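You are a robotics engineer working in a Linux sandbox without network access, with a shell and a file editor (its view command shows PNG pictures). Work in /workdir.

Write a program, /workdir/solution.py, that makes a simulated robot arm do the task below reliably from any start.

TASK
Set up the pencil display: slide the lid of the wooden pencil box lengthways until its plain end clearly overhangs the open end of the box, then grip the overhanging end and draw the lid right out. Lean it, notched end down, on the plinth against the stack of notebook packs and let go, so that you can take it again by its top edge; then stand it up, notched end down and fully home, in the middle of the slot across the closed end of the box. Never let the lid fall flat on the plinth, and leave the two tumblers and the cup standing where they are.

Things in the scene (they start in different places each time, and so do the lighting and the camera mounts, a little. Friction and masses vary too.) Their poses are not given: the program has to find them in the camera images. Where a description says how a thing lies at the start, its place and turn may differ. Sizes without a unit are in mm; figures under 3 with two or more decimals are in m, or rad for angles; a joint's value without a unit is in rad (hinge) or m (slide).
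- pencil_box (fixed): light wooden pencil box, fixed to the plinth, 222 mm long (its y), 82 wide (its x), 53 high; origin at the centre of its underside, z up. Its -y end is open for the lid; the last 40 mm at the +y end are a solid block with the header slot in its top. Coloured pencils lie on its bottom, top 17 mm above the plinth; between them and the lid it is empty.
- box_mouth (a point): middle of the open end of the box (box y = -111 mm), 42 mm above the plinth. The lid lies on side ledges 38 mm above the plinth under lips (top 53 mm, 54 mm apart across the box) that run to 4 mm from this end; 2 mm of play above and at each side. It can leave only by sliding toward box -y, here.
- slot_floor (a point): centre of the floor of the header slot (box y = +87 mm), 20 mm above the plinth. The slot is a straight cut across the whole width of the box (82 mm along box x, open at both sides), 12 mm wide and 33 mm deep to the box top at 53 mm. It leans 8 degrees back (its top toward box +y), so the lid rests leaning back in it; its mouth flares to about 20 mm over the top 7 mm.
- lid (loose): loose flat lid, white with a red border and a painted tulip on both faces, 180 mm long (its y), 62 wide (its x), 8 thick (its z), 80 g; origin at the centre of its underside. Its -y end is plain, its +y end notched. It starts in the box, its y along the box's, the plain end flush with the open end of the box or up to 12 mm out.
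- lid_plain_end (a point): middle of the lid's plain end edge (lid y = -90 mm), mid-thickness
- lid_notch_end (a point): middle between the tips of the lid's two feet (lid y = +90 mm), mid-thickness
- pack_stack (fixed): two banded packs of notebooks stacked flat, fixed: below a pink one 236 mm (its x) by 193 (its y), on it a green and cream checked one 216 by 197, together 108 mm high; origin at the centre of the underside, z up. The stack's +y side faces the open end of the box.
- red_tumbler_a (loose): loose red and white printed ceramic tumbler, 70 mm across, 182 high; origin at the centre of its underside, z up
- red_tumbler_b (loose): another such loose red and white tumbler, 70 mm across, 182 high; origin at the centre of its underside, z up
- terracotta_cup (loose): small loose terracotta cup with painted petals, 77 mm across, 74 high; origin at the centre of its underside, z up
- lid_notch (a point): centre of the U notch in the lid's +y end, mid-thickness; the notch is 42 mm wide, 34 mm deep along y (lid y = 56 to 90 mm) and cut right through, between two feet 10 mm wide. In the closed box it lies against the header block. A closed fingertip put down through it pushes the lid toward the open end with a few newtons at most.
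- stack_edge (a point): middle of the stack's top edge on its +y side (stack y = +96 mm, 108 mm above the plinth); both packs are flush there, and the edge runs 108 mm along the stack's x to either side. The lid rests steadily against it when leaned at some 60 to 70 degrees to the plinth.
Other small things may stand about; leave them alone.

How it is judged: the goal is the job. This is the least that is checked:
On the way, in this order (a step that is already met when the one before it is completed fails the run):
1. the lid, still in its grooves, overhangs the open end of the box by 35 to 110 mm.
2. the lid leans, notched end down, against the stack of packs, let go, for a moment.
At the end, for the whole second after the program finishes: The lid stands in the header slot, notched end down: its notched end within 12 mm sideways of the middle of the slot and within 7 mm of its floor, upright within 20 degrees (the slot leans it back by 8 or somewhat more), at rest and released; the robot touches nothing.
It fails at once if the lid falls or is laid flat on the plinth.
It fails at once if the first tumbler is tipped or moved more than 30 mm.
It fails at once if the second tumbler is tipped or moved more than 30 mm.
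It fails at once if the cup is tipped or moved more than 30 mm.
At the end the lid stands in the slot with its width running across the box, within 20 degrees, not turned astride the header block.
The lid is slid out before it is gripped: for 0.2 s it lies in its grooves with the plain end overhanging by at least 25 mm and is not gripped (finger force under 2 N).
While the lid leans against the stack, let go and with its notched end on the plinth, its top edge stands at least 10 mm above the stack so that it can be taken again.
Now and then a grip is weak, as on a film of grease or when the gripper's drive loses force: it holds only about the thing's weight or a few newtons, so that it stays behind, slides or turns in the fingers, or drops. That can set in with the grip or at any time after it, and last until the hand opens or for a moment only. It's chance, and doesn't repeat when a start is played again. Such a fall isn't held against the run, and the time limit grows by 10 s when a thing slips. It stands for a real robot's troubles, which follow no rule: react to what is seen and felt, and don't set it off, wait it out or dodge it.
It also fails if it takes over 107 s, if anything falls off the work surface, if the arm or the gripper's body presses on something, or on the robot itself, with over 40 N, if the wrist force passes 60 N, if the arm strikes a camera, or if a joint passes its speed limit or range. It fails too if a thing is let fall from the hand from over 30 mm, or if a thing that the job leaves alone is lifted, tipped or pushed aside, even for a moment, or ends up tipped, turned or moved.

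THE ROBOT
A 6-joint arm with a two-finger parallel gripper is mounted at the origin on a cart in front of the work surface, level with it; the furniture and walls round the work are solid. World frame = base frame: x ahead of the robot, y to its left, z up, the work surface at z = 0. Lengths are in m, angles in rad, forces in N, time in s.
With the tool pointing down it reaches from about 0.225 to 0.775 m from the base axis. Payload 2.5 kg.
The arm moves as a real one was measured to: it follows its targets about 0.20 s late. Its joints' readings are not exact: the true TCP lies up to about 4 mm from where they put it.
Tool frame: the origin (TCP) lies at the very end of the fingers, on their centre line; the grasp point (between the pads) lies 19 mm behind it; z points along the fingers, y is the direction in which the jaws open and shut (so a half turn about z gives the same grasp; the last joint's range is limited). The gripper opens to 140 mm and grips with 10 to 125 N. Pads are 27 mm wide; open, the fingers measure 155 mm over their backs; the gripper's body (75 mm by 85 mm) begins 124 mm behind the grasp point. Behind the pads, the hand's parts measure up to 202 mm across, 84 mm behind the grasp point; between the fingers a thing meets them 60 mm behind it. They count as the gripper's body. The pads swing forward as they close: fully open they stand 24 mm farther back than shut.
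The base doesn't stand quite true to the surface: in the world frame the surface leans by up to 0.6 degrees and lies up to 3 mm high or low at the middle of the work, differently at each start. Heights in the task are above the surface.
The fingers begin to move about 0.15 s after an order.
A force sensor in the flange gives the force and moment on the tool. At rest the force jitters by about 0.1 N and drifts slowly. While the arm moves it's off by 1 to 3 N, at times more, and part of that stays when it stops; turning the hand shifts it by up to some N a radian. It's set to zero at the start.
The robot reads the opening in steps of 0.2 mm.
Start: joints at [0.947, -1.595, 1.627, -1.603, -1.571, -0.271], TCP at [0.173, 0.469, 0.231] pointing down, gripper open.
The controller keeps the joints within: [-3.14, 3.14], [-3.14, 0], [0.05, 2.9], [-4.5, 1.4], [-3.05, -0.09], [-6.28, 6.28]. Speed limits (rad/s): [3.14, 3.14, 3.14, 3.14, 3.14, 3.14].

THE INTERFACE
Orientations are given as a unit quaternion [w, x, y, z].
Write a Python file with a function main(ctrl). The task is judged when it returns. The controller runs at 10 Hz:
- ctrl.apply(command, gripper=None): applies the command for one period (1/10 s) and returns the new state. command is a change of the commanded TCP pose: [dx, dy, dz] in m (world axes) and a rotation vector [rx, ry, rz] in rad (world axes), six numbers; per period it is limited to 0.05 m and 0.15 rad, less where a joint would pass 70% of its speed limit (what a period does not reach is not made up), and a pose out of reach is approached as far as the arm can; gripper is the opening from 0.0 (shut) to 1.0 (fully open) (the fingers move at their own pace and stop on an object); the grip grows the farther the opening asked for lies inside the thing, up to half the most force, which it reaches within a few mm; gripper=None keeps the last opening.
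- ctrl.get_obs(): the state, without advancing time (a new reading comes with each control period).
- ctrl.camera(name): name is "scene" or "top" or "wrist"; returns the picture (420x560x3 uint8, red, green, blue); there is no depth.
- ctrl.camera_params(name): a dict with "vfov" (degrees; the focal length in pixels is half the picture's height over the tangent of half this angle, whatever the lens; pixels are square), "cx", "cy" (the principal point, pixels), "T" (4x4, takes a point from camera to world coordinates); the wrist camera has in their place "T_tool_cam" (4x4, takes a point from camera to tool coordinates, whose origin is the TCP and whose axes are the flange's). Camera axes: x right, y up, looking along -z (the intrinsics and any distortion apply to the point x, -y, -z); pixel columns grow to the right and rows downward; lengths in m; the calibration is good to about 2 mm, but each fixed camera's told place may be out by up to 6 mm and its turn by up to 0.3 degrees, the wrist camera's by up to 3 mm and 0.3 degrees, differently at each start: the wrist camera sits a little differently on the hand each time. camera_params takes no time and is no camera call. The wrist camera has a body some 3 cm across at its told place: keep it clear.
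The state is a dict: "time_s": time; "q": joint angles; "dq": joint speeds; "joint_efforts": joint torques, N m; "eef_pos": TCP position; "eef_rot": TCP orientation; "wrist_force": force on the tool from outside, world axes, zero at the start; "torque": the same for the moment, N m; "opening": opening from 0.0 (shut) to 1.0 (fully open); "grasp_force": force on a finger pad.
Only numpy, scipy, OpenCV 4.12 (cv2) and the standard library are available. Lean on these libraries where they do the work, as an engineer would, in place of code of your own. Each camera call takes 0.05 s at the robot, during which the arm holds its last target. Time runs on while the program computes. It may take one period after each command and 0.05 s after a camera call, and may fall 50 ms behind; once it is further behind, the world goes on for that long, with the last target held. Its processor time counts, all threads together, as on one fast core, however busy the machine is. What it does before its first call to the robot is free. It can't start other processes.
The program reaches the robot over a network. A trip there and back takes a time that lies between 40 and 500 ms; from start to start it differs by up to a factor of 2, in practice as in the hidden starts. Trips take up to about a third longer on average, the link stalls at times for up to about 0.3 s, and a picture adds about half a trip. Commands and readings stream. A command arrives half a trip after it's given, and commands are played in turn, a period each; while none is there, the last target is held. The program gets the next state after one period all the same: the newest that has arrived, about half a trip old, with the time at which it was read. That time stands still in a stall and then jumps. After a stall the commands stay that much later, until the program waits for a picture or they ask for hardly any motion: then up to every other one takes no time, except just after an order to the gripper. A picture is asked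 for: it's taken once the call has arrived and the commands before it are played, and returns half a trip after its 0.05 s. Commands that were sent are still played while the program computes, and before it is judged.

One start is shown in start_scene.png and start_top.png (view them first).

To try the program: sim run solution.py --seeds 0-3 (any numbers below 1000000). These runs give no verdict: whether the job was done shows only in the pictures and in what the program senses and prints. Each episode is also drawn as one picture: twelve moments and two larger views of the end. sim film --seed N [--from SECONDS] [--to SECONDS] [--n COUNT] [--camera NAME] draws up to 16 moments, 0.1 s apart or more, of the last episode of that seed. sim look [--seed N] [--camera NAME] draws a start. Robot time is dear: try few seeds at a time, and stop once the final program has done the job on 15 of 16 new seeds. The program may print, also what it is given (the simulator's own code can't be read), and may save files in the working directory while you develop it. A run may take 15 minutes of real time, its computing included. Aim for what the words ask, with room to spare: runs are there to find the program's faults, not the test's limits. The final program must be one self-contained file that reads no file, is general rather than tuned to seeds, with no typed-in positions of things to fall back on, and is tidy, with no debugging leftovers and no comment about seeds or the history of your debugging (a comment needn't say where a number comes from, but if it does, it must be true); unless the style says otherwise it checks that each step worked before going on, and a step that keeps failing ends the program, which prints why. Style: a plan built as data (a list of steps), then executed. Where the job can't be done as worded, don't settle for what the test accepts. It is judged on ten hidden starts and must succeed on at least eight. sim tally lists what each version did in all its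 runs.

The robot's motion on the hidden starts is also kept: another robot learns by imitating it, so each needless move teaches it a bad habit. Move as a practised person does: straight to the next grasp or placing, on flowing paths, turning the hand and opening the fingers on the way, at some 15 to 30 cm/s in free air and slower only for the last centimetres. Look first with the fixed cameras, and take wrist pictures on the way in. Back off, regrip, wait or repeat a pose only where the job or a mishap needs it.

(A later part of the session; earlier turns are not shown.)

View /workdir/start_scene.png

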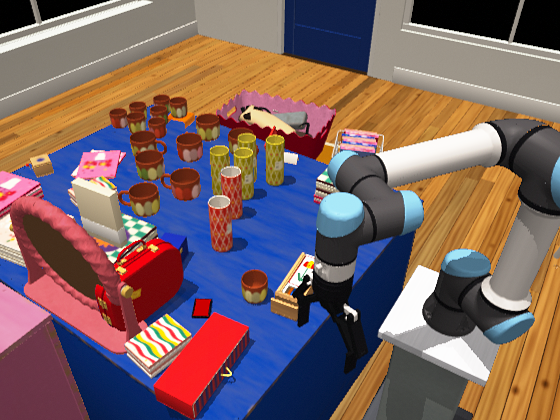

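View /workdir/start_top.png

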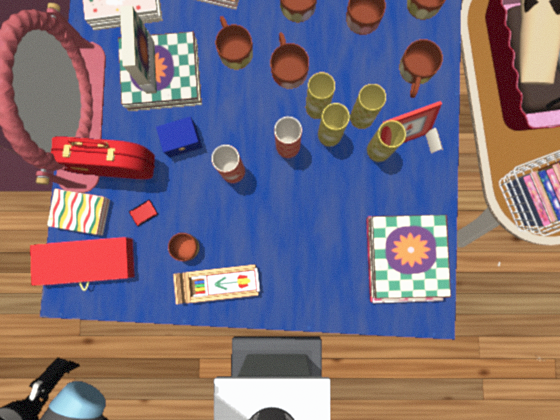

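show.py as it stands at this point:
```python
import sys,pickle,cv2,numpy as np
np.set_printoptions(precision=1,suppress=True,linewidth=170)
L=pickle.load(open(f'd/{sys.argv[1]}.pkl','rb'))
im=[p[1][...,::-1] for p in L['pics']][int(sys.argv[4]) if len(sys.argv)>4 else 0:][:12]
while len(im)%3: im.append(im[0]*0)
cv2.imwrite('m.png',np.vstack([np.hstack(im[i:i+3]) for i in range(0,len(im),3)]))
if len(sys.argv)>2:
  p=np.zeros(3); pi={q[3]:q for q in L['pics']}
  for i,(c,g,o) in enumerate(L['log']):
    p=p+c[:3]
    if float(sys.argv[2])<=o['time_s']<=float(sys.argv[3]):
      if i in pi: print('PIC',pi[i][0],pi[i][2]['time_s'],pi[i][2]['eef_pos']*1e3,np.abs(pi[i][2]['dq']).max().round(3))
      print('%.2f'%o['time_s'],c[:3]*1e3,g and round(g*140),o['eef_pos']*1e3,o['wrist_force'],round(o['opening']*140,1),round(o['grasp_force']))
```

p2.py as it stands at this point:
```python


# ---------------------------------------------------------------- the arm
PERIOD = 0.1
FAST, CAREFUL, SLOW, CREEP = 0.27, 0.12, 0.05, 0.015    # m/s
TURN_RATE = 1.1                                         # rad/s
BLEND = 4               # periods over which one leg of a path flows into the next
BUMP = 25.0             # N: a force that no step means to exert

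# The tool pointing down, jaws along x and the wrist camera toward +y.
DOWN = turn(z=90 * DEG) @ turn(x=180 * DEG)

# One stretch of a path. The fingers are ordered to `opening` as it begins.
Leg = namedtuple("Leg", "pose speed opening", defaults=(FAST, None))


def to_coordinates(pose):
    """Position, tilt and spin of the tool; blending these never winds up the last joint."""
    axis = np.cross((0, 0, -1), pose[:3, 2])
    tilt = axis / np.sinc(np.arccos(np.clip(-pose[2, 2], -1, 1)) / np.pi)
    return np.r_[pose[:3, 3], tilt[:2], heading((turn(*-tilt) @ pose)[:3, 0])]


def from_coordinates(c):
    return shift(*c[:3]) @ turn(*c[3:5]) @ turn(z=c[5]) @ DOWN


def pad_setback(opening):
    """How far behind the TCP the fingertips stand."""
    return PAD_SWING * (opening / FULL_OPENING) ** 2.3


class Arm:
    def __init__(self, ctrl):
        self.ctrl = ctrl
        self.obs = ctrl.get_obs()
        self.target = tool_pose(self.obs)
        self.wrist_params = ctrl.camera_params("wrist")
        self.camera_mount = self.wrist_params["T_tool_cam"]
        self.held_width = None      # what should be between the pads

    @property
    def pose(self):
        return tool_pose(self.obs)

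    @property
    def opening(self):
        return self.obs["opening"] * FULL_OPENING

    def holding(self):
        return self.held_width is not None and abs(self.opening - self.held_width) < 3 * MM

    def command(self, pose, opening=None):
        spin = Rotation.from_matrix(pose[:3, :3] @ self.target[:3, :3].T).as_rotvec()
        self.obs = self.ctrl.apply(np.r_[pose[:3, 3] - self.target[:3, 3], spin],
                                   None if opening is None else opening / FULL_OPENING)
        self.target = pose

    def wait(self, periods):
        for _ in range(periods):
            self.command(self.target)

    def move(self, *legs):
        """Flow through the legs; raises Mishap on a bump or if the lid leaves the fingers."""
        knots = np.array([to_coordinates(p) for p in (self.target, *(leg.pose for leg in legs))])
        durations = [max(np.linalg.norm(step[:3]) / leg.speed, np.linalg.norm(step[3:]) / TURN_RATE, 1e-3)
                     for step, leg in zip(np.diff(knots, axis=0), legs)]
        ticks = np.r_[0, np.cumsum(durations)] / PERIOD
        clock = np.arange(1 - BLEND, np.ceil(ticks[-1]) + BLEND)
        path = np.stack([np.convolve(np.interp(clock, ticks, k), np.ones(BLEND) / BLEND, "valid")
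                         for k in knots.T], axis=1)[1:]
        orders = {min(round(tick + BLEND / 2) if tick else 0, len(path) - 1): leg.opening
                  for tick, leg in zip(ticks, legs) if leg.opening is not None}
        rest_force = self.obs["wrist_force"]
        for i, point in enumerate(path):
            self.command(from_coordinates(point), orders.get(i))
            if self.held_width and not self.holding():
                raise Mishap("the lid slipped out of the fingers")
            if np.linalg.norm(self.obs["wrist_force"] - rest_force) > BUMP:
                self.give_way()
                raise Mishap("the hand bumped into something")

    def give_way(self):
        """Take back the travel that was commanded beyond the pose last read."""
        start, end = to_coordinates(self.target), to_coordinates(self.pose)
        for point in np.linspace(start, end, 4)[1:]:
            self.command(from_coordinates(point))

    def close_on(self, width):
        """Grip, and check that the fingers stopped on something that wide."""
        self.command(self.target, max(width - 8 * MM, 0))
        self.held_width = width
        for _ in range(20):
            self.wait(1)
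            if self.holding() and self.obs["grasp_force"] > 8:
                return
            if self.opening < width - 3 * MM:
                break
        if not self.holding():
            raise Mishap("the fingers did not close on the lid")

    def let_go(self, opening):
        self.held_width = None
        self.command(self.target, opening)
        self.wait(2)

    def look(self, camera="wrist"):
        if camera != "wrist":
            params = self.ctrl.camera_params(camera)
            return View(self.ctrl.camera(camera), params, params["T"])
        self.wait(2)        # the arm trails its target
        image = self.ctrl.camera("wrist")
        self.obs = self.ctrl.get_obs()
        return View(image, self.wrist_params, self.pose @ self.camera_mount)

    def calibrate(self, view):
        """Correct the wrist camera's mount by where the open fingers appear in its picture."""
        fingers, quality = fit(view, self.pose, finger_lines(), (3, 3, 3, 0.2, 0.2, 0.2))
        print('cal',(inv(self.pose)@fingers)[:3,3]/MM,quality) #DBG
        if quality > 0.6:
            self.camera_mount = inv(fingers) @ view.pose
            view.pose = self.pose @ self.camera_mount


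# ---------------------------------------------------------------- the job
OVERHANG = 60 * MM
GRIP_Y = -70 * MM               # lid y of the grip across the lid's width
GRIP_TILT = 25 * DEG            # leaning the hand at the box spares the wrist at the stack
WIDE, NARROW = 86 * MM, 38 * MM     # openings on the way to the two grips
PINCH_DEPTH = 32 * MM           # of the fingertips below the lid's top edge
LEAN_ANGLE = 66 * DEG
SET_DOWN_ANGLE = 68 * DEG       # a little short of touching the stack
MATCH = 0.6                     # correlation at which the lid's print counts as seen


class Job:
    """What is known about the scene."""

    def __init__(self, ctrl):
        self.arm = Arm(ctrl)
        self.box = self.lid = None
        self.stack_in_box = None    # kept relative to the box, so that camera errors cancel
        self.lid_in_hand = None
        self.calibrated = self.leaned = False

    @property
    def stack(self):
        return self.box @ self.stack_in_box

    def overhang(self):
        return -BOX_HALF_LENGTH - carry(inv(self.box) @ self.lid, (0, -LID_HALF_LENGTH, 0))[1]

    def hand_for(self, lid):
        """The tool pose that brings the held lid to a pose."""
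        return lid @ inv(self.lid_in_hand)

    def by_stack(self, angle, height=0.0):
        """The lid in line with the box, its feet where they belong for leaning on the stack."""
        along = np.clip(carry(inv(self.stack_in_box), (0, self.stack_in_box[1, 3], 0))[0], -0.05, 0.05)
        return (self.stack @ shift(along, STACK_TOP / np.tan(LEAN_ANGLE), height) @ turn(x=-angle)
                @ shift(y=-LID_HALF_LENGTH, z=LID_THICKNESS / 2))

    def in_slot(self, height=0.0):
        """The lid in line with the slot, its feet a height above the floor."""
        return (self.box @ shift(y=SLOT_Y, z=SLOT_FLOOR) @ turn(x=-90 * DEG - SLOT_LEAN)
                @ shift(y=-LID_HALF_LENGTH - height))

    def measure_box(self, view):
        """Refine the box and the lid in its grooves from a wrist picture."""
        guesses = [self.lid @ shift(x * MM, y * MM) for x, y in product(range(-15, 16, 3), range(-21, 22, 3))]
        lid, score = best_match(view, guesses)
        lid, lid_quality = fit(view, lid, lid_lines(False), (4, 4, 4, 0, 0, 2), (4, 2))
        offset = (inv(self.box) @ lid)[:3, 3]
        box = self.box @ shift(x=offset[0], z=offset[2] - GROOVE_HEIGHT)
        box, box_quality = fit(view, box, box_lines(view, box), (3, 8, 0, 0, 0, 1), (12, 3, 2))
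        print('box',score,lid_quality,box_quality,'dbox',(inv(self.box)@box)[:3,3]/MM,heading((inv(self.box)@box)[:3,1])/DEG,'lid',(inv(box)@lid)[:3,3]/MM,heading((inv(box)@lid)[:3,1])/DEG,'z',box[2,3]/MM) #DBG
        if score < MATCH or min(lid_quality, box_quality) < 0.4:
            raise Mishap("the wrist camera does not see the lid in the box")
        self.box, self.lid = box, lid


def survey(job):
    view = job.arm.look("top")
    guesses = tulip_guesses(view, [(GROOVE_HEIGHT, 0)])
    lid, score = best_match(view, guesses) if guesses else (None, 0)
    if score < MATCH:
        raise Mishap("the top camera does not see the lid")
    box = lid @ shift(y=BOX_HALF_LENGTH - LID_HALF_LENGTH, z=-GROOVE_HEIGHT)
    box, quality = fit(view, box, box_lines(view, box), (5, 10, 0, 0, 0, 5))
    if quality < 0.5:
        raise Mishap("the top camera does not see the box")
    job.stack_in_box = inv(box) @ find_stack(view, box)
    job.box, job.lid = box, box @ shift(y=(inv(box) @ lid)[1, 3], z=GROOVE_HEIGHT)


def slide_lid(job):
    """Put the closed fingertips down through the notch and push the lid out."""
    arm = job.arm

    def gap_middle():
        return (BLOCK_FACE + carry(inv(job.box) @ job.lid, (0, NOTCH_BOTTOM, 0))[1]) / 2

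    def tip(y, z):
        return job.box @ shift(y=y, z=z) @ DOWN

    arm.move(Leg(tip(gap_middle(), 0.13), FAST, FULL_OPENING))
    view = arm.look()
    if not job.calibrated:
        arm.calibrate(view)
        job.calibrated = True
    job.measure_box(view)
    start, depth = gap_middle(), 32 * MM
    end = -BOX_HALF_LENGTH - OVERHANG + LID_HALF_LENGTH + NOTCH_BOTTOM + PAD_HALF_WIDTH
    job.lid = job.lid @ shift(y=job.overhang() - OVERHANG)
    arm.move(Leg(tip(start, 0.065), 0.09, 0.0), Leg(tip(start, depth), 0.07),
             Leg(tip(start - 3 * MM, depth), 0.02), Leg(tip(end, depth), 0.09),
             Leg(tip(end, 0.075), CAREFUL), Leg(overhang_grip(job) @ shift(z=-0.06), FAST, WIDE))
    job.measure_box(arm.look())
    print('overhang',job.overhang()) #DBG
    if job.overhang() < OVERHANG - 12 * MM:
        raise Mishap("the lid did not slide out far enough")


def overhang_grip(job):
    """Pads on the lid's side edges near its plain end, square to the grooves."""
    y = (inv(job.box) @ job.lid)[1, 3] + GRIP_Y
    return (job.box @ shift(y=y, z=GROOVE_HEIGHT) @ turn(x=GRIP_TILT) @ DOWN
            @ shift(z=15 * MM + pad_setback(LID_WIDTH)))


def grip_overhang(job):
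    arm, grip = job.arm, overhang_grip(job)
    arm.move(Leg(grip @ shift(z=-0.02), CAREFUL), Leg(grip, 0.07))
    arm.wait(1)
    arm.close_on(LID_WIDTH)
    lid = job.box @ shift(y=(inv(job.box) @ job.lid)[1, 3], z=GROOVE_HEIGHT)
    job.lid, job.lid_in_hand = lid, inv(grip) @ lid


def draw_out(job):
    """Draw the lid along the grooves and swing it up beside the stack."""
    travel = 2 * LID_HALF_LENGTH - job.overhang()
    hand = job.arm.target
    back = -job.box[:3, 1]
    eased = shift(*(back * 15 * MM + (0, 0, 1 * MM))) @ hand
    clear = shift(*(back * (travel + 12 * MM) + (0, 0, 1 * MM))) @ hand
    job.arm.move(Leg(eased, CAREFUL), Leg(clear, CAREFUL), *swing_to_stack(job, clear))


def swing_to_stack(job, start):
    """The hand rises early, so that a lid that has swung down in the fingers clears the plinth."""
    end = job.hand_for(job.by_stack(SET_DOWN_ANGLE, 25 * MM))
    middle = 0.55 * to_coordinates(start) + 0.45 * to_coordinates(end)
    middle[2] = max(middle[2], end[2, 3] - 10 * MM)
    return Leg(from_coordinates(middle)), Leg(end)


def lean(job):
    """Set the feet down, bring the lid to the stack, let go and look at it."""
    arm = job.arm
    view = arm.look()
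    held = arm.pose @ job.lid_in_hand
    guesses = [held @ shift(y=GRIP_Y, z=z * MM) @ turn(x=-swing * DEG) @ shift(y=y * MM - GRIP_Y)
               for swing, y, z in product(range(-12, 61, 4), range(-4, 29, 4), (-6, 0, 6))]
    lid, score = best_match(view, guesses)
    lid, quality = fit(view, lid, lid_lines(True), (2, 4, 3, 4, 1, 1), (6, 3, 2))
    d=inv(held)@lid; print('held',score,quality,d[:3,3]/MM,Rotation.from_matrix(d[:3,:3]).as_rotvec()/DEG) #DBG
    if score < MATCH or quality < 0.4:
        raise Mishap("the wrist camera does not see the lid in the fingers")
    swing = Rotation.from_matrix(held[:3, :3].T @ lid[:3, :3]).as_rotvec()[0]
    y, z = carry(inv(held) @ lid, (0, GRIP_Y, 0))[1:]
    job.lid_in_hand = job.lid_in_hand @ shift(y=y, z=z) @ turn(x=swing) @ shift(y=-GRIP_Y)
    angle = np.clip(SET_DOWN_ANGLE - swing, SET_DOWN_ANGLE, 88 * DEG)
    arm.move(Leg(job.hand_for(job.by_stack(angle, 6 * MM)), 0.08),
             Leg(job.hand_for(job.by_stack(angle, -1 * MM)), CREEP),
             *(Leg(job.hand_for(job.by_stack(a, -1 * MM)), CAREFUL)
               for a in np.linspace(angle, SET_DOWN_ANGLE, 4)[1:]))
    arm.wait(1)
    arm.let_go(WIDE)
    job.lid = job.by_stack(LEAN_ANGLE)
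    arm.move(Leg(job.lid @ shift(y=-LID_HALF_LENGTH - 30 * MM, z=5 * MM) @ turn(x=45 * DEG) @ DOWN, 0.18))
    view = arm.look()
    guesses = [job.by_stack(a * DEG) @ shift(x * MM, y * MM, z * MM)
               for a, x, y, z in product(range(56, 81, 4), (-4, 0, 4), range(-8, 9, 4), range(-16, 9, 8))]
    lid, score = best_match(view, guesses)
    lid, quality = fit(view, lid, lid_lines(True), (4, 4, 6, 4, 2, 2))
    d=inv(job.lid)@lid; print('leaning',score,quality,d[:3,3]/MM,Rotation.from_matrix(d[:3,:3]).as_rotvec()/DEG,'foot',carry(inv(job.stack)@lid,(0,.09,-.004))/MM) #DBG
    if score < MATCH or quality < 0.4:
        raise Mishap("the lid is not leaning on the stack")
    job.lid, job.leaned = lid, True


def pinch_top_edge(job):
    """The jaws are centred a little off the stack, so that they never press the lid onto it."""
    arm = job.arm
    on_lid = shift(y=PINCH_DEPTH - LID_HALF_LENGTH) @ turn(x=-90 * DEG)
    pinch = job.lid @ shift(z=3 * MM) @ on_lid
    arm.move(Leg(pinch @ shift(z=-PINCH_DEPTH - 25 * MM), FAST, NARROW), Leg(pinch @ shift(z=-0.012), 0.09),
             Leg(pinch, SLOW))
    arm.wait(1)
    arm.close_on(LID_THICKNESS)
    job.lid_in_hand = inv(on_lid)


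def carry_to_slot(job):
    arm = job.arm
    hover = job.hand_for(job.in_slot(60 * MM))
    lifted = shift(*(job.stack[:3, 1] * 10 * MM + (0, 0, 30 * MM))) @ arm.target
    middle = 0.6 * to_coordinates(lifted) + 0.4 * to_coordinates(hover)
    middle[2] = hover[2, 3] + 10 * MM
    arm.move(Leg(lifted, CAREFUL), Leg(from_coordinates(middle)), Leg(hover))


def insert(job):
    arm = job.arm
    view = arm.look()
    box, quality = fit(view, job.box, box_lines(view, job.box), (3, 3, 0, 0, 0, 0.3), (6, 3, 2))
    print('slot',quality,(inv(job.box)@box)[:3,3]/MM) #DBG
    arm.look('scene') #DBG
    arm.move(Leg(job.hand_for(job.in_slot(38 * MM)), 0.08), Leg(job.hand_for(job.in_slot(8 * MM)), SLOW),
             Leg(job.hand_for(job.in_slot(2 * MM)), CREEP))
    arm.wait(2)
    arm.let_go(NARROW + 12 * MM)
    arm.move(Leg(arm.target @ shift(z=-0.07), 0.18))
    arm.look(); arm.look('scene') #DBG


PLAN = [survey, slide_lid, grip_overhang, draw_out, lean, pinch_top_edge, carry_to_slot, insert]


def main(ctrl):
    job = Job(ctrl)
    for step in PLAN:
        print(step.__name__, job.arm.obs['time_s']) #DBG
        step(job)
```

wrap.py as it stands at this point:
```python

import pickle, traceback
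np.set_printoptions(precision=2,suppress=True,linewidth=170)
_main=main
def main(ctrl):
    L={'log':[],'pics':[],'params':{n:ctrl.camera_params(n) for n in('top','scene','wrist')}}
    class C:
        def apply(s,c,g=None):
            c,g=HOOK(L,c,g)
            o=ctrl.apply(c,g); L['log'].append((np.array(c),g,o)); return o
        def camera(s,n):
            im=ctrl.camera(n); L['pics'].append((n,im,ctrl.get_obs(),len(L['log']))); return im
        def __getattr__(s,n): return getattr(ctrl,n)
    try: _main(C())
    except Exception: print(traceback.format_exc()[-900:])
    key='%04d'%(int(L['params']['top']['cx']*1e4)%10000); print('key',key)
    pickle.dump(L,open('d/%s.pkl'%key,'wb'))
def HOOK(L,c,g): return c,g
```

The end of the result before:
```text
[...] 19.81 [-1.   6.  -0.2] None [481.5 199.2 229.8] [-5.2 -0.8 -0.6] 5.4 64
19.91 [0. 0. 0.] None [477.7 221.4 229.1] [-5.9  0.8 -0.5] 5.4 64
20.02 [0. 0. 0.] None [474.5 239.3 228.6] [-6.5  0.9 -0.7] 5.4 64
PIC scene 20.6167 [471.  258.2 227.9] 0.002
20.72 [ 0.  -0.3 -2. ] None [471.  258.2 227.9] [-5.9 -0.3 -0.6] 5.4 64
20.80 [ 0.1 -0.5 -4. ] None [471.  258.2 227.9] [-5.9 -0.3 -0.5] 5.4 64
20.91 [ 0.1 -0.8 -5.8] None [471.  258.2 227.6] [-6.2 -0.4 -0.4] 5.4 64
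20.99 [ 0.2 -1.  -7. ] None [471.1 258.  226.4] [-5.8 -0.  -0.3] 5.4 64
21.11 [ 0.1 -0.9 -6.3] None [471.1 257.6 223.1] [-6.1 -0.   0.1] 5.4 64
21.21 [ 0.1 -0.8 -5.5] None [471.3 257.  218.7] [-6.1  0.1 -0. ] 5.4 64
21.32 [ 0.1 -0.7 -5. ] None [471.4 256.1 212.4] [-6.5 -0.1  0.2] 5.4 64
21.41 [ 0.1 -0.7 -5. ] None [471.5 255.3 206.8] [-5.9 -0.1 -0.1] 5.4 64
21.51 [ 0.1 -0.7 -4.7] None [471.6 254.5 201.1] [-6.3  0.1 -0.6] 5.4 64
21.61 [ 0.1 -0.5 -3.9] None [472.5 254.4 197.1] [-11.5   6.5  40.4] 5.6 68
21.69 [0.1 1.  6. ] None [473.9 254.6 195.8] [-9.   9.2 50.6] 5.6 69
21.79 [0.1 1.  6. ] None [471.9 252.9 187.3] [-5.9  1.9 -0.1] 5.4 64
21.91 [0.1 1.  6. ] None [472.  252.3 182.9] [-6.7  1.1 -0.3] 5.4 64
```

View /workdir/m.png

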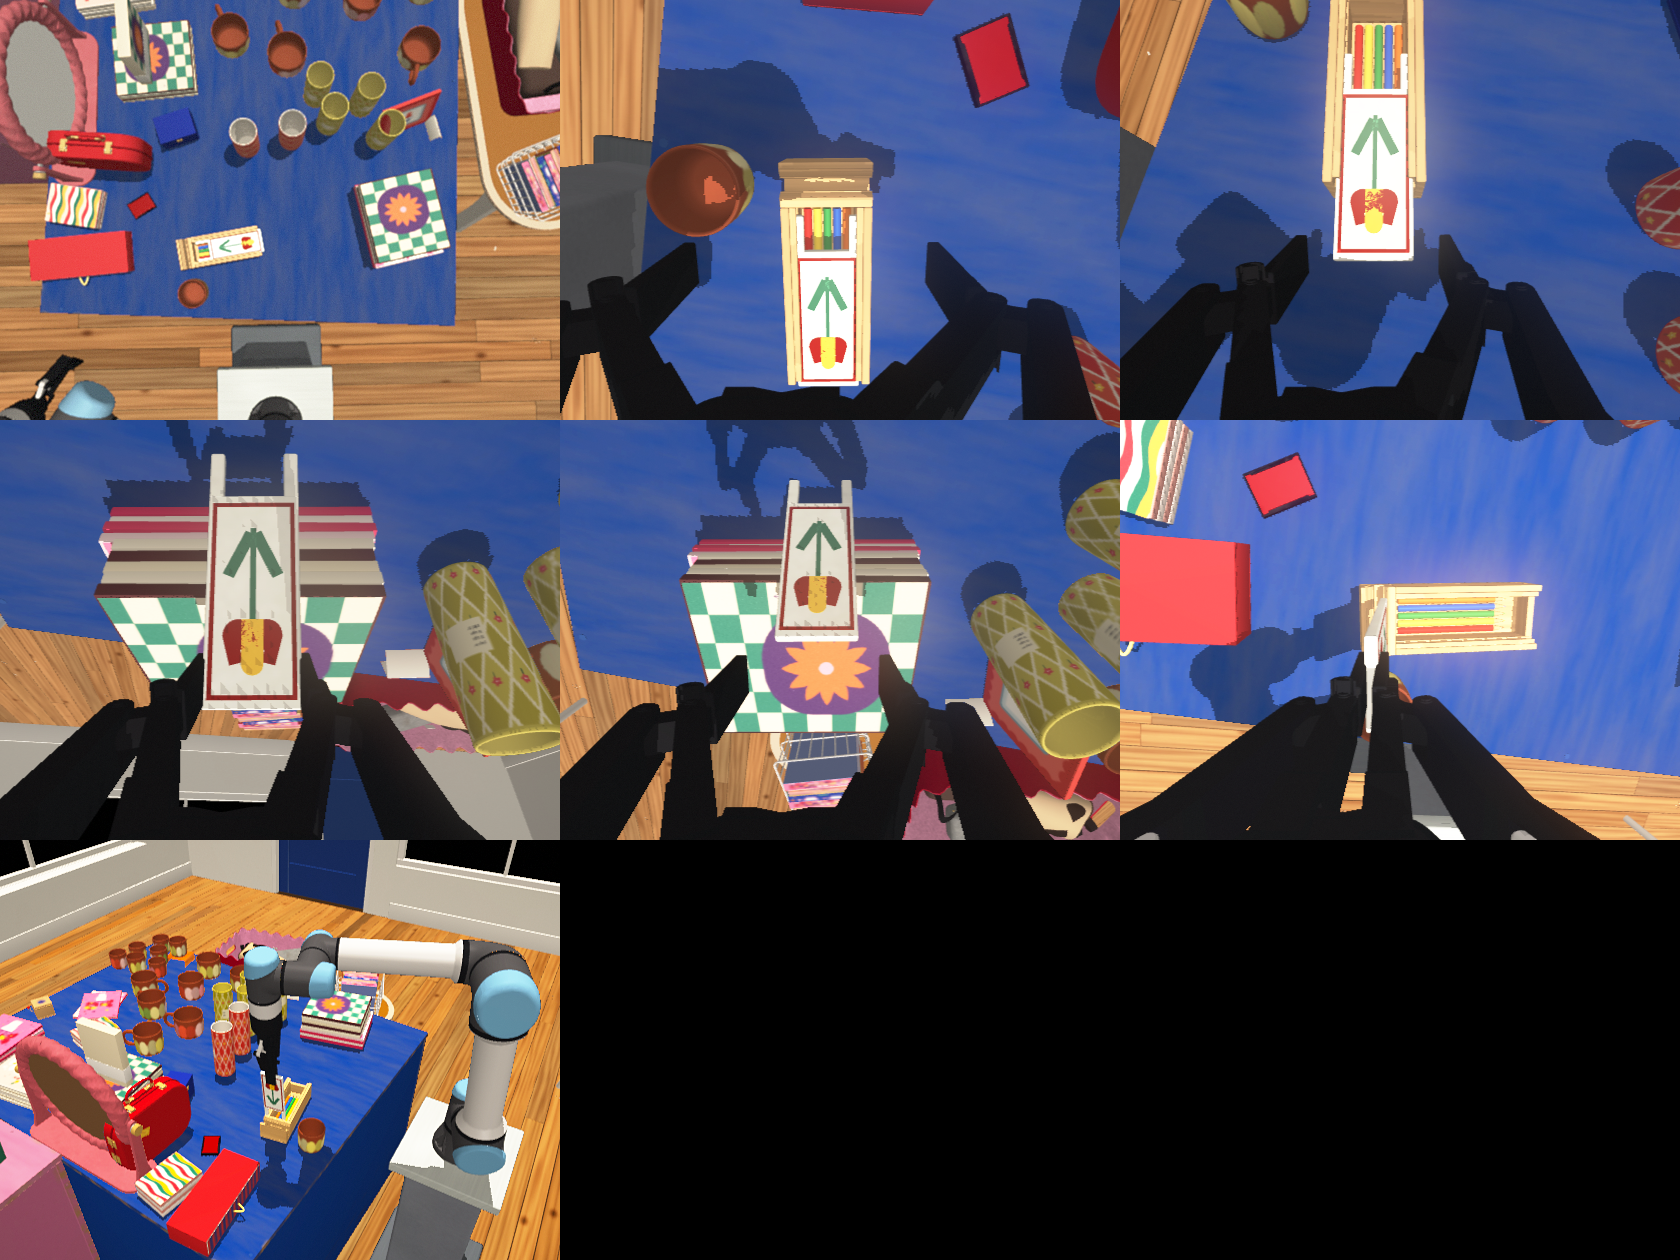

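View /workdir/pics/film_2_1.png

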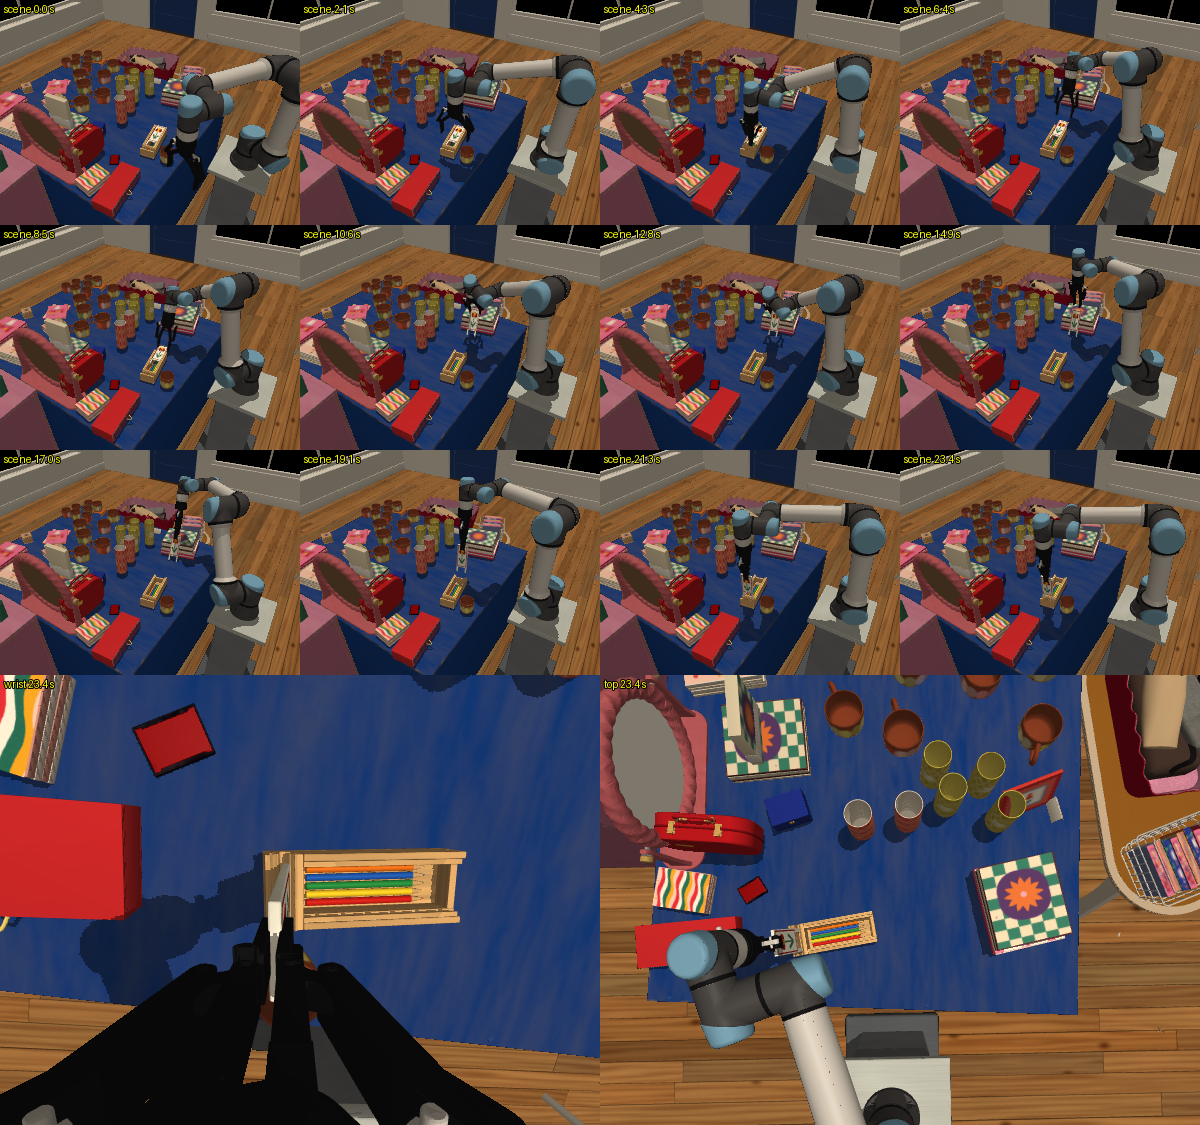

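```bash
cd /workdir; cat > an.py <<'E'
import sys,pickle
exec(open('p1.py').read()+open('p2.py').read())
np.set_printoptions(precision=2,suppress=True,linewidth=170)
def draw(view,items,k=3):
    im=cv2.resize(view.rgb[...,::-1].astype('u1'),None,fx=k,fy=k,interpolation=cv2.INTER_CUBIC)
    for pose,lines in items:
        for l in lines:
            a,b=(view.project(carry(pose,[l.start,l.end]))+.5)*k-.5
            cv2.line(im,tuple((a*16).astype(int)),tuple((b*16).astype(int)),(255,0,255),1,cv2.LINE_AA,4)
    return im
def cuboid(x,y,z):
    c=np.array(list(product(x,y,z)))*MM
    return [Line(a,b,'') for i,a in enumerate(c) for b in c[:i] if (a!=b).sum()==1]
def load(key):
    L=pickle.load(open(f'd/{key}.pkl','rb')); P=L['params']; V=[]; mount=None
    for n,im,o,i in L['pics']:
        if n=='wrist':
            if mount is None:
                v=View(im,P[n],tool_pose(o)@P[n]['T_tool_cam']); f,q=fit(v,tool_pose(o),finger_lines(),(3,3,3,.2,.2,.2)); mount=inv(f)@v.pose
            v=View(im,P[n],tool_pose(o)@mount)
        else: v=View(im,P[n],P[n]['T'])
        v.name=n; v.tool=tool_pose(o); v.obs=o; V.append(v)
    class A: 
        def look(s,c): return V[0]
    j=Job.__new__(Job); j.arm=A(); survey(j)
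    return L,V,j
E
cat > t3.py <<'E'
exec(open('an.py').read())
L,V,j=load('4042')
j.measure_box(V[1]); b1=j.box
B=cuboid((-41,41),(-111,111),(0,53))+cuboid((-41,41),(71,80,103),(53,))
a=draw(V[1],[(j.box,B),(j.lid,lid_lines(True))],4)[550:1600,750:1400]
v=V[5]; lid=v.tool@inv(shift(y=PINCH_DEPTH - LID_HALF_LENGTH) @ turn(x=-90 * DEG))
b=draw(v,[(j.box,B),(lid,cuboid((-31,31),(-90,90),(-4,4)))],6)[700:1750,1300:2650]
cv2.imwrite('m.png',np.hstack([a,b]))
box, quality = fit(v, j.box, box_lines(v, j.box), (3, 3, 0, 0, 0, 0.3), (6, 3, 2)); print((inv(b1)@box)[:3,3]/MM)
E
python3 t3.py
```

View /workdir/m.png

```text
box 0.90366226 1.0 1.0 dbox [ 6.45 -8.28 -0.26] 0.2902139129685715 lid [ -0.43 -29.74  42.  ] 0.04658680462427205 z -0.25527613176354325
[-2.38  4.25  0.  ]
```

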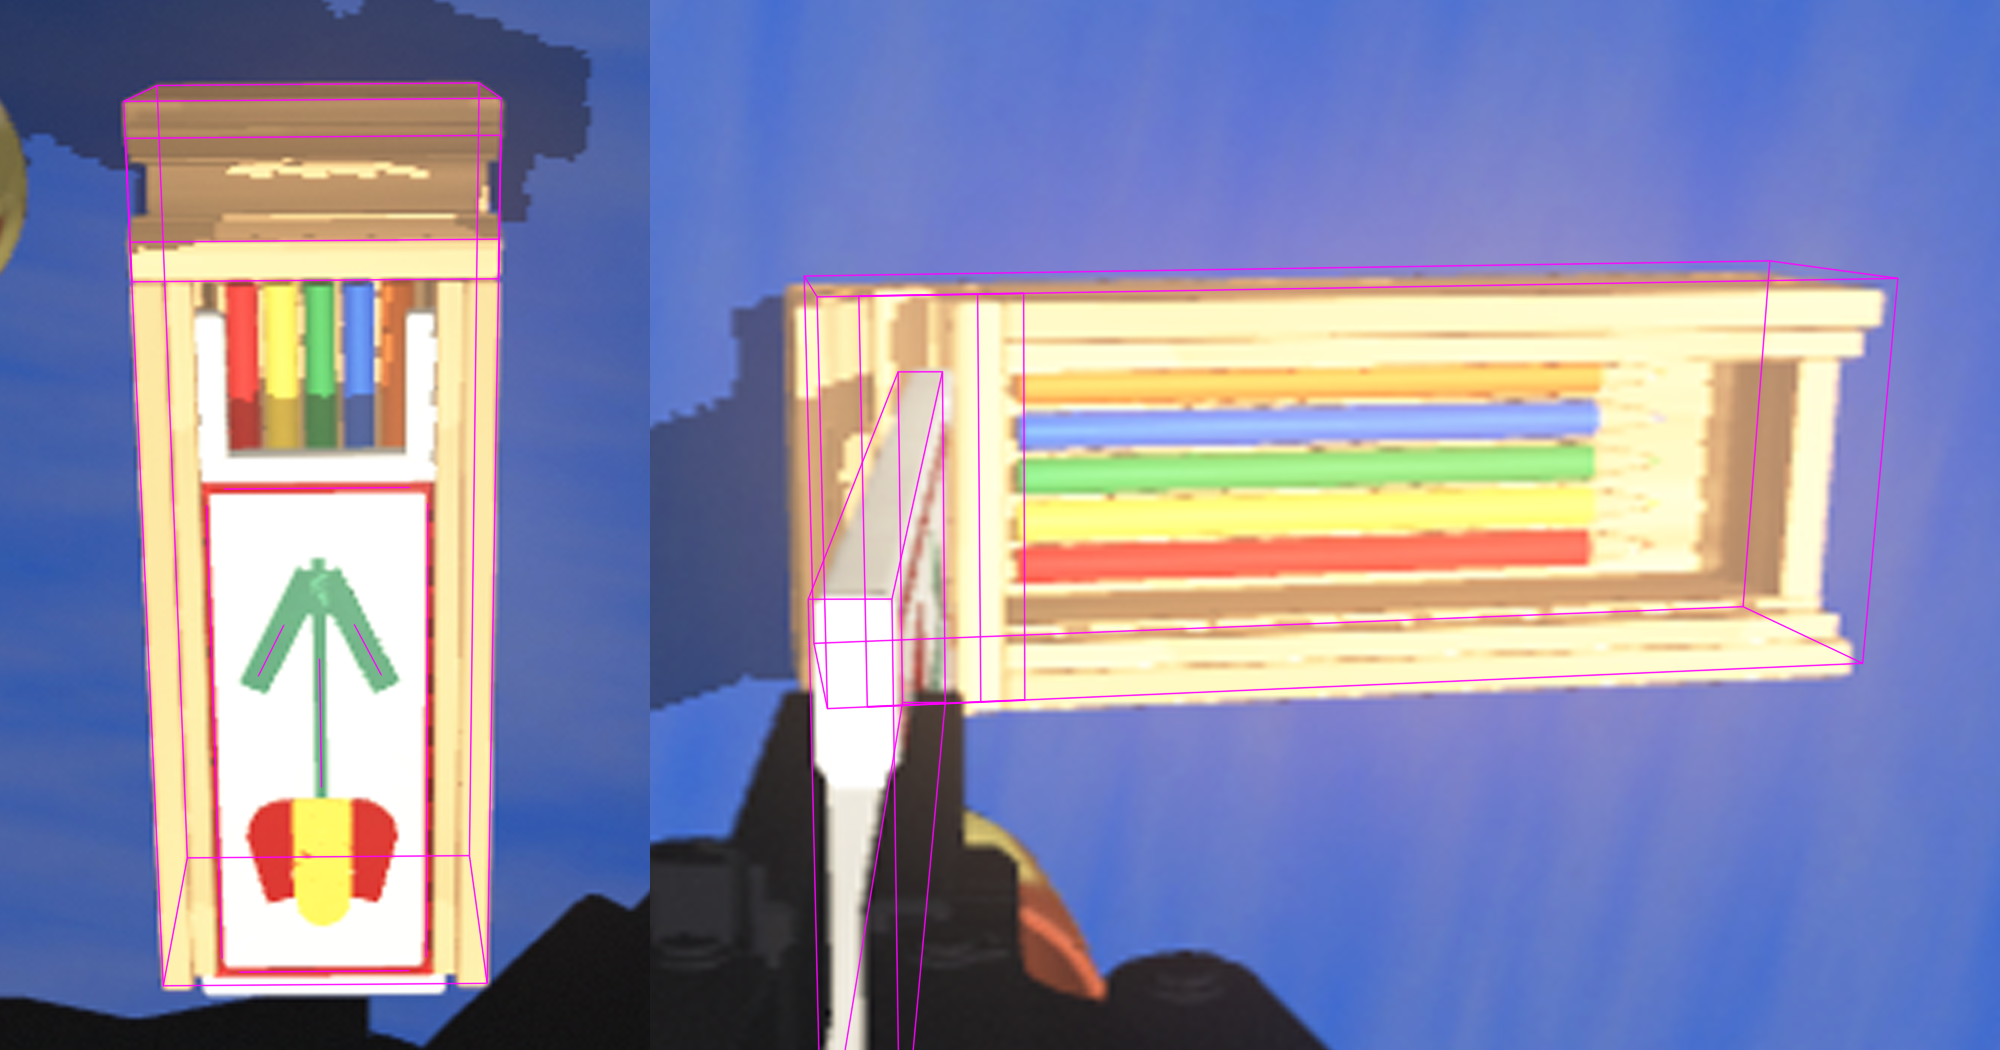

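```bash
cd /workdir; python3 - <<'E'
s=open('p2.py').read()
s=s.replace("abs(self.opening - self.held_width) < 3 * MM","-5 * MM < self.opening - self.held_width < 2 * MM")
s=s.replace("self.opening < width - 3 * MM","self.opening < width - 5 * MM")
s=s.replace("""    arm.look('scene') #DBG
    arm.move(Leg(job.hand_for(job.in_slot(38 * MM)), 0.08),""","""    arm.look('scene') #DBG
    job.box = box
    arm.move(Leg(job.hand_for(job.in_slot(38 * MM)), 0.08, 7 * MM),""")
open('p2.py','w').write(s)
E
cat p1.py p2.py wrap.py > dev.py; sim run dev.py --seeds 1-3
```

```text
seed 1: ran (25.8 s, 0.45 s of it while the program computed)
  peaks (forces smoothed over 0.04 s; joint_speed as a share of its limit): {'wrist_N': 10.21, 'joint_speed': 0.39}
  printed:
    survey 0.0
    slide_lid 0.0
    cal [-2.4  -2.46  0.61] 1.0
    box 0.9172905 1.0 1.0 dbox [ 6.19 -8.02 -0.03] 0.27872493177479896 lid [ -0.34 -29.61  42.  ] -0.08741224271870147 z -0.03378620244125219
    box 0.8786742 1.0 0.6428571428571429 dbox [-1.35 -0.01  2.28] -0.20553035557606525 lid [ -0.17 -82.13  42.  ] -0.009706654908642037 z 2.249815864840271
    overhang 0.06112644808151217
    grip_overhang 6.6667
    draw_out 8.25
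    lean 10.8583
    held 0.88645613 1.0 [-0.02  1.44  0.58] [-1.56  0.15  0.19]
    leaning 0.91213244 1.0 [ 0.59 -2.39  1.89] [1.25 0.24 0.21] foot [10.   50.66  3.69]
    pinch_top_edge 14.1417
    carry_to_slot 17.5083
    insert 20.0083
    slot 1.0 [-0.3   4.36  0.  ]
    key 4042
seed 2: ran (26.18 s, 0.36 s of it while the program computed)
  peaks (forces smoothed over 0.04 s; joint_speed as a share of its limit): {'wrist_N': 6.19, 'joint_speed': 0.35}
  printed:
    survey 0.0
    slide_lid 0.0
    cal [-3.32  0.23  1.43] 0.9875
    box 0.8905565 1.0 1.0 dbox [-1.59 -3.63 -0.91] 0.321700387516201 lid [  0.18 -27.06  42.  ] -0.1945956429614356 z -0.9065113571528893
    box 0.93619 1.0 0.6428571428571429 dbox [-2.16  0.    5.95] -0.07757998526167885 lid [  0.38 -85.78  42.  ] -0.010224012406017743 z 5.045316643778635
    overhang 0.06478138224646009
    grip_overhang 7.0167
    draw_out 8.5833
    lean 11.0833
    held 0.8944402 0.9940119760479041 [ 0.18  4.53 -1.35] [-1.23 -0.12  0.04]
    leaning 0.9118387 1.0 [0.42 2.82 2.03] [ 0.46 -0.07 -0.23] foot [25.18 51.75 -1.49]
    pinch_top_edge 14.3167
    carry_to_slot 17.7083
    insert 20.3083
    slot 1.0 [-0.21  5.22  0.  ]
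    key 4042
seed 3: ran (26.93 s, 0.45 s of it while the program computed)
  peaks (forces smoothed over 0.04 s; joint_speed as a share of its limit): {'wrist_N': 5.75, 'joint_speed': 0.33}
  printed:
    survey 0.0
    slide_lid 0.0
    cal [-1.12 -0.4  -0.46] 1.0
    box 0.9000465 1.0 1.0 dbox [ 3.03  3.99 -1.62] 0.17340209023647607 lid [ -0.84 -29.61  42.  ] -0.36201061163981274 z -1.6195984173678346
    box 0.87983984 1.0 0.6428571428571429 dbox [-1.74 -0.03  2.08] -0.17958097001044335 lid [ -1.17 -81.88  42.  ] -1.5351351642814073 z 0.45822107842095894
    overhang 0.06084612690191667
    grip_overhang 7.2333
    draw_out 9.05
    lean 11.65
    held 0.9326948 0.9941176470588236 [-0.67  2.42  0.85] [-1.16 -0.32  0.66]
    leaning 0.8905125 1.0 [-2.   -0.98  2.49] [ 0.99 -0.49 -0.37] foot [14.24 51.41  2.49]
    pinch_top_edge 14.9333
    carry_to_slot 18.3667
    insert 20.9
    slot 1.0 [0.31 4.19 0.  ]
    key 4042
seed 1 drawn, picture: /workdir/pics/film_5_1.png
seed 2 drawn, picture: /workdir/pics/film_5_2.png
seed 3 drawn, picture: /workdir/pics/film_5_3.png
3 run
```

```bash
cd /workdir; sed -i "s/int(L\['params'\]\['top'\]\['cx'\]\*1e4)/int(L['params']['top']['T'][0,3]*1e7)/" wrap.py; python3 show.py 4042 20.5 30;python3 show.py 4042 12.5 14 | cut -c1-100; python3 show.py 4042 8.5 10.5
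```

View /workdir/m.png

```text
20.50 [0. 0. 0.] None [620.7 288.6 232.5] [-2.6  0.3 -0.9] 5.6 64
PIC scene 21.1583 [625.4 322.8 230.9] 0.004
21.23 [ 0.   0.2 -2. ] 7 [625.3 322.9 230.9] [-2.6 -0.9 -0.7] 5.6 64
21.36 [ 0.   0.4 -4. ] None [625.3 322.9 230.9] [-2.7 -1.2 -0.5] 5.6 64
21.47 [ 0.   0.5 -5.8] None [625.4 322.9 230.6] [-2.7 -1.2 -0.5] 5.6 64
21.56 [-0.   0.3 -7. ] None [625.4 323.1 229.2] [-2.6 -1.3 -0.4] 7.2 21
21.67 [-0.  -0.  -6.3] None [625.4 323.4 226. ] [-2.9 -1.1  0.5] 7.2 21
21.76 [-0.1 -0.4 -5.5] None [625.5 323.8 221.7] [-2.4 -1.2 -0.3] 7.2 21
21.86 [-0.1 -0.7 -5. ] None [625.5 324.1 215.9] [-2.2 -1.6 -0.2] 7.2 21
21.96 [-0.1 -0.7 -5. ] None [625.4 324.2 209.8] [-2.4 -1.5 -0.4] 7.2 21
22.07 [-0.1 -0.7 -4.7] None [625.4 323.9 203.6] [-2.  -1.4 -0.1] 7.2 21
22.14 [-0.1 -0.5 -3.9] None [625.3 323.6 199.6] [-2.8 -1.  -0. ] 7.2 21
22.23 [-0.1 -0.4 -3. ] None [625.3 322.9 195.2] [-2.8 -2.6  0.4] 7.2 21
22.36 [-0.  -0.3 -2.1] None [625.1 322.  189. ] [-2.7 -2.3  0.4] 7.2 21
22.47 [-0.  -0.2 -1.4] None [624.9 321.4 184.4] [-2.8 -2.7  0.1] 7.2 21
22.54 [-0.  -0.1 -1. ] None [624.9 321.  181.9] [-2.8 -2.9  0.5] 7.2 21
22.64 [-0.  -0.1 -0.6] None [624.8 320.6 179.1] [-2.7 -2.6  0.9] 7.2 21
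22.75 [-0.  -0.  -0.3] None [624.8 320.3 177. ] [-2.8 -2.6  0.8] 7.2 21
22.82 [0. 0. 0.] None [624.7 320.2 175.9] [-2.4 -2.4  0.6] 7.2 21
22.97 [0. 0. 0.] None [624.7 320.  174.4] [-2.8 -2.6  0.8] 7.2 21
23.06 [0. 0. 0.] 50 [624.7 319.9 174. ] [-2.9 -2.7  1. ] 7.2 21
23.17 [0. 0. 0.] None [624.7 319.9 173.7] [-2.8 -2.7  1. ] 7.2 21
23.27 [0. 0. 0.] None [624.7 319.8 173.6] [-2.8 -2.5  1. ] 7.2 21
23.36 [0.1 0.6 4.5] None [624.7 320.1 173.6] [-2.5 -0.8  0.7] 21.3 0
23.45 [0.2 1.2 8.9] None [624.7 320.1 173.6] [-2.7 -1.1  0.7] 44.2 0
23.56 [ 0.3  1.9 13.4] None [624.6 320.2 174. ] [-2.4 -1.3  0.3] 49.9 0
23.64 [ 0.4  2.4 17.3] None [624.7 320.5 176. ] [-2.6 -1.2 -0.4] 49.9 0
23.76 [ 0.3  1.8 12.9] None [624.9 321.4 183. ] [-2.6 -0.8 -0.3] 49.9 0
23.83 [0.2 1.2 8.4] None [625.1 322.5 190.4] [-2.3 -1.5 -0.2] 49.9 0
23.97 [0.1 0.5 4. ] None [625.8 325.  208.1] [-3.2 -1.8 -0.5] 49.9 0
24.02 [0. 0. 0.] None [626.  326.1 215.9] [-3.  -1.3  0.1] 49.9 0
24.15 [0. 0. 0.] None [626.4 328.1 229.9] [-2.3 -0.9  0.4] 49.9 0
12.51 [-0.1 -0.7 -1.3] None [ 536.8 -219.1  152.1] [ 0.5  0.6 -0.9] 59.1 63
12.61 [-0.1 -0.7 -0.9] None [ 536.8 -219.1  149.7] [ 0.2  0.6 -1.2] 59.1 63
12.71 [-0.1 -0.7 -0.5] None [ 536.8 -219.4  147.9] [ 0.4  0.7 -0.5] 59.1 63
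12.80 [0. 0. 0.] None [ 536.7 -219.9  146.5] [ 0.4  1.3 -0.9] 59.1 63
12.87 [0. 0. 0.] 86 [ 536.7 -220.4  145.7] [ 0.   1.4 -0.4] 59.1 63
12.98 [0. 0. 0.] None [ 536.5 -221.2  144.7] [ 0.3  0.7 -1.1] 59.1 63
13.11 [0. 0. 0.] None [ 536.5 -221.7  144.2] [ 0.6  0.8 -0.8] 59.1 63
13.22 [-0.1 -0.5  4.3] None [ 536.5 -221.9  144.1] [0.3 1.  0. ] 75.2 0
13.29 [-0.1 -1.   8.6] None [ 536.5 -221.9  144.1] [0.3 1.1 0.3] 85.8 0
13.38 [-0.2 -1.5 12.9] None [ 536.5 -221.9  144.1] [ 0.5  1.2 -0.3] 86.0 0
13.50 [-0.2 -1.6 14.1] None [ 536.3 -222.   145.6] [ 0.4  1.5 -0.9] 86.0 0
13.61 [-0.2 -1.1  9.8] None [ 536.2 -222.7  150.6] [ 0.2  1.1 -1.3] 86.0 0
13.71 [-0.1 -0.6  5.6] None [ 536.2 -223.9  159.1] [-0.3  1.1 -1.1] 86.0 0
13.78 [-0.  -0.1  1.3] None [ 536.1 -225.   166.5] [ 0.7  1.2 -0.2] 86.0 0
13.90 [0. 0. 0.] None [ 536.  -227.1  181.2] [0.6 0.5 0.9] 86.0 0
8.58 [0. 0. 0.] None [582.8  62.4  30.4] [-2.6 -2.2  4.9] 59.1 63
8.68 [-0.5 -3.   0.2] None [582.8  62.5  30.4] [-2.4 -2.3  4.9] 59.1 63
8.78 [-1.  -5.9  0.3] None [582.9  62.4  30.4] [-2.6 -2.3  4.8] 59.1 63
8.89 [-1.5 -8.9  0.3] None [582.8  62.3  30.4] [-1.3  1.   3.8] 59.1 63
8.99 [ -1.9 -11.8   0.3] None [582.5  60.7  30.5] [0.1 1.9 2.3] 59.1 63
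9.09 [ -1.9 -11.8   0.1] None [581.8  56.5  30.6] [0.3 1.1 0.8] 59.1 63
9.18 [ -1.9 -11.8   0. ] None [580.8  50.8  30.7] [ 0.5  1.  -0.7] 59.1 63
9.27 [ -1.9 -11.8   0. ] None [579.4  42.3  30.8] [ 0.4  0.3 -1.3] 59.1 63
9.39 [ -1.9 -11.8   0. ] None [577.3  28.8  30.9] [ 0.4 -0.2 -1. ] 59.1 63
9.48 [ -1.9 -11.8   0. ] None [575.6  18.2  31. ] [-0.1  0.4 -1.4] 59.1 63
9.59 [ -1.9 -11.8   0. ] None [573.5   5.5  31. ] [ 0.2 -0.2 -1.4] 59.1 63
9.62 [ -2.  -12.    2.3] None [573.1   2.6  31. ] [ 0.  -0.  -1.4] 59.1 63
9.79 [ -2.  -12.3   8.2] None [569.7 -18.1  31. ] [ 0.1 -0.2 -1.2] 59.1 63
9.87 [ -2.1 -12.7  14. ] None [568.3 -26.5  31. ] [ 0.  -0.4 -1.4] 59.1 63
9.97 [ -2.1 -13.   19.9] None [566.5 -37.   31.6] [ 0.6 -0.6 -1.2] 59.1 63
10.09 [ -2.1 -13.3  23.4] None [564.3 -49.7  35.4] [ 0.7 -0.6 -2.3] 59.1 63
10.16 [ -2.1 -13.3  23.1] None [562.9 -57.6  40.2] [ 0.  0. -2.] 59.1 63
10.28 [ -2.2 -13.6  17.7] None [560.4 -73.1  55.3] [ 0.2 -0.7 -2.1] 59.1 63
10.39 [ -2.3 -13.9  12.3] None [558.  -87.   74.5] [-0.4 -0.  -1.4] 59.1 63
10.49 [ -2.3 -14.3   6.8] None [ 555.9 -100.1   95.4] [-0.3 -0.1 -0.9] 59.1 63
```

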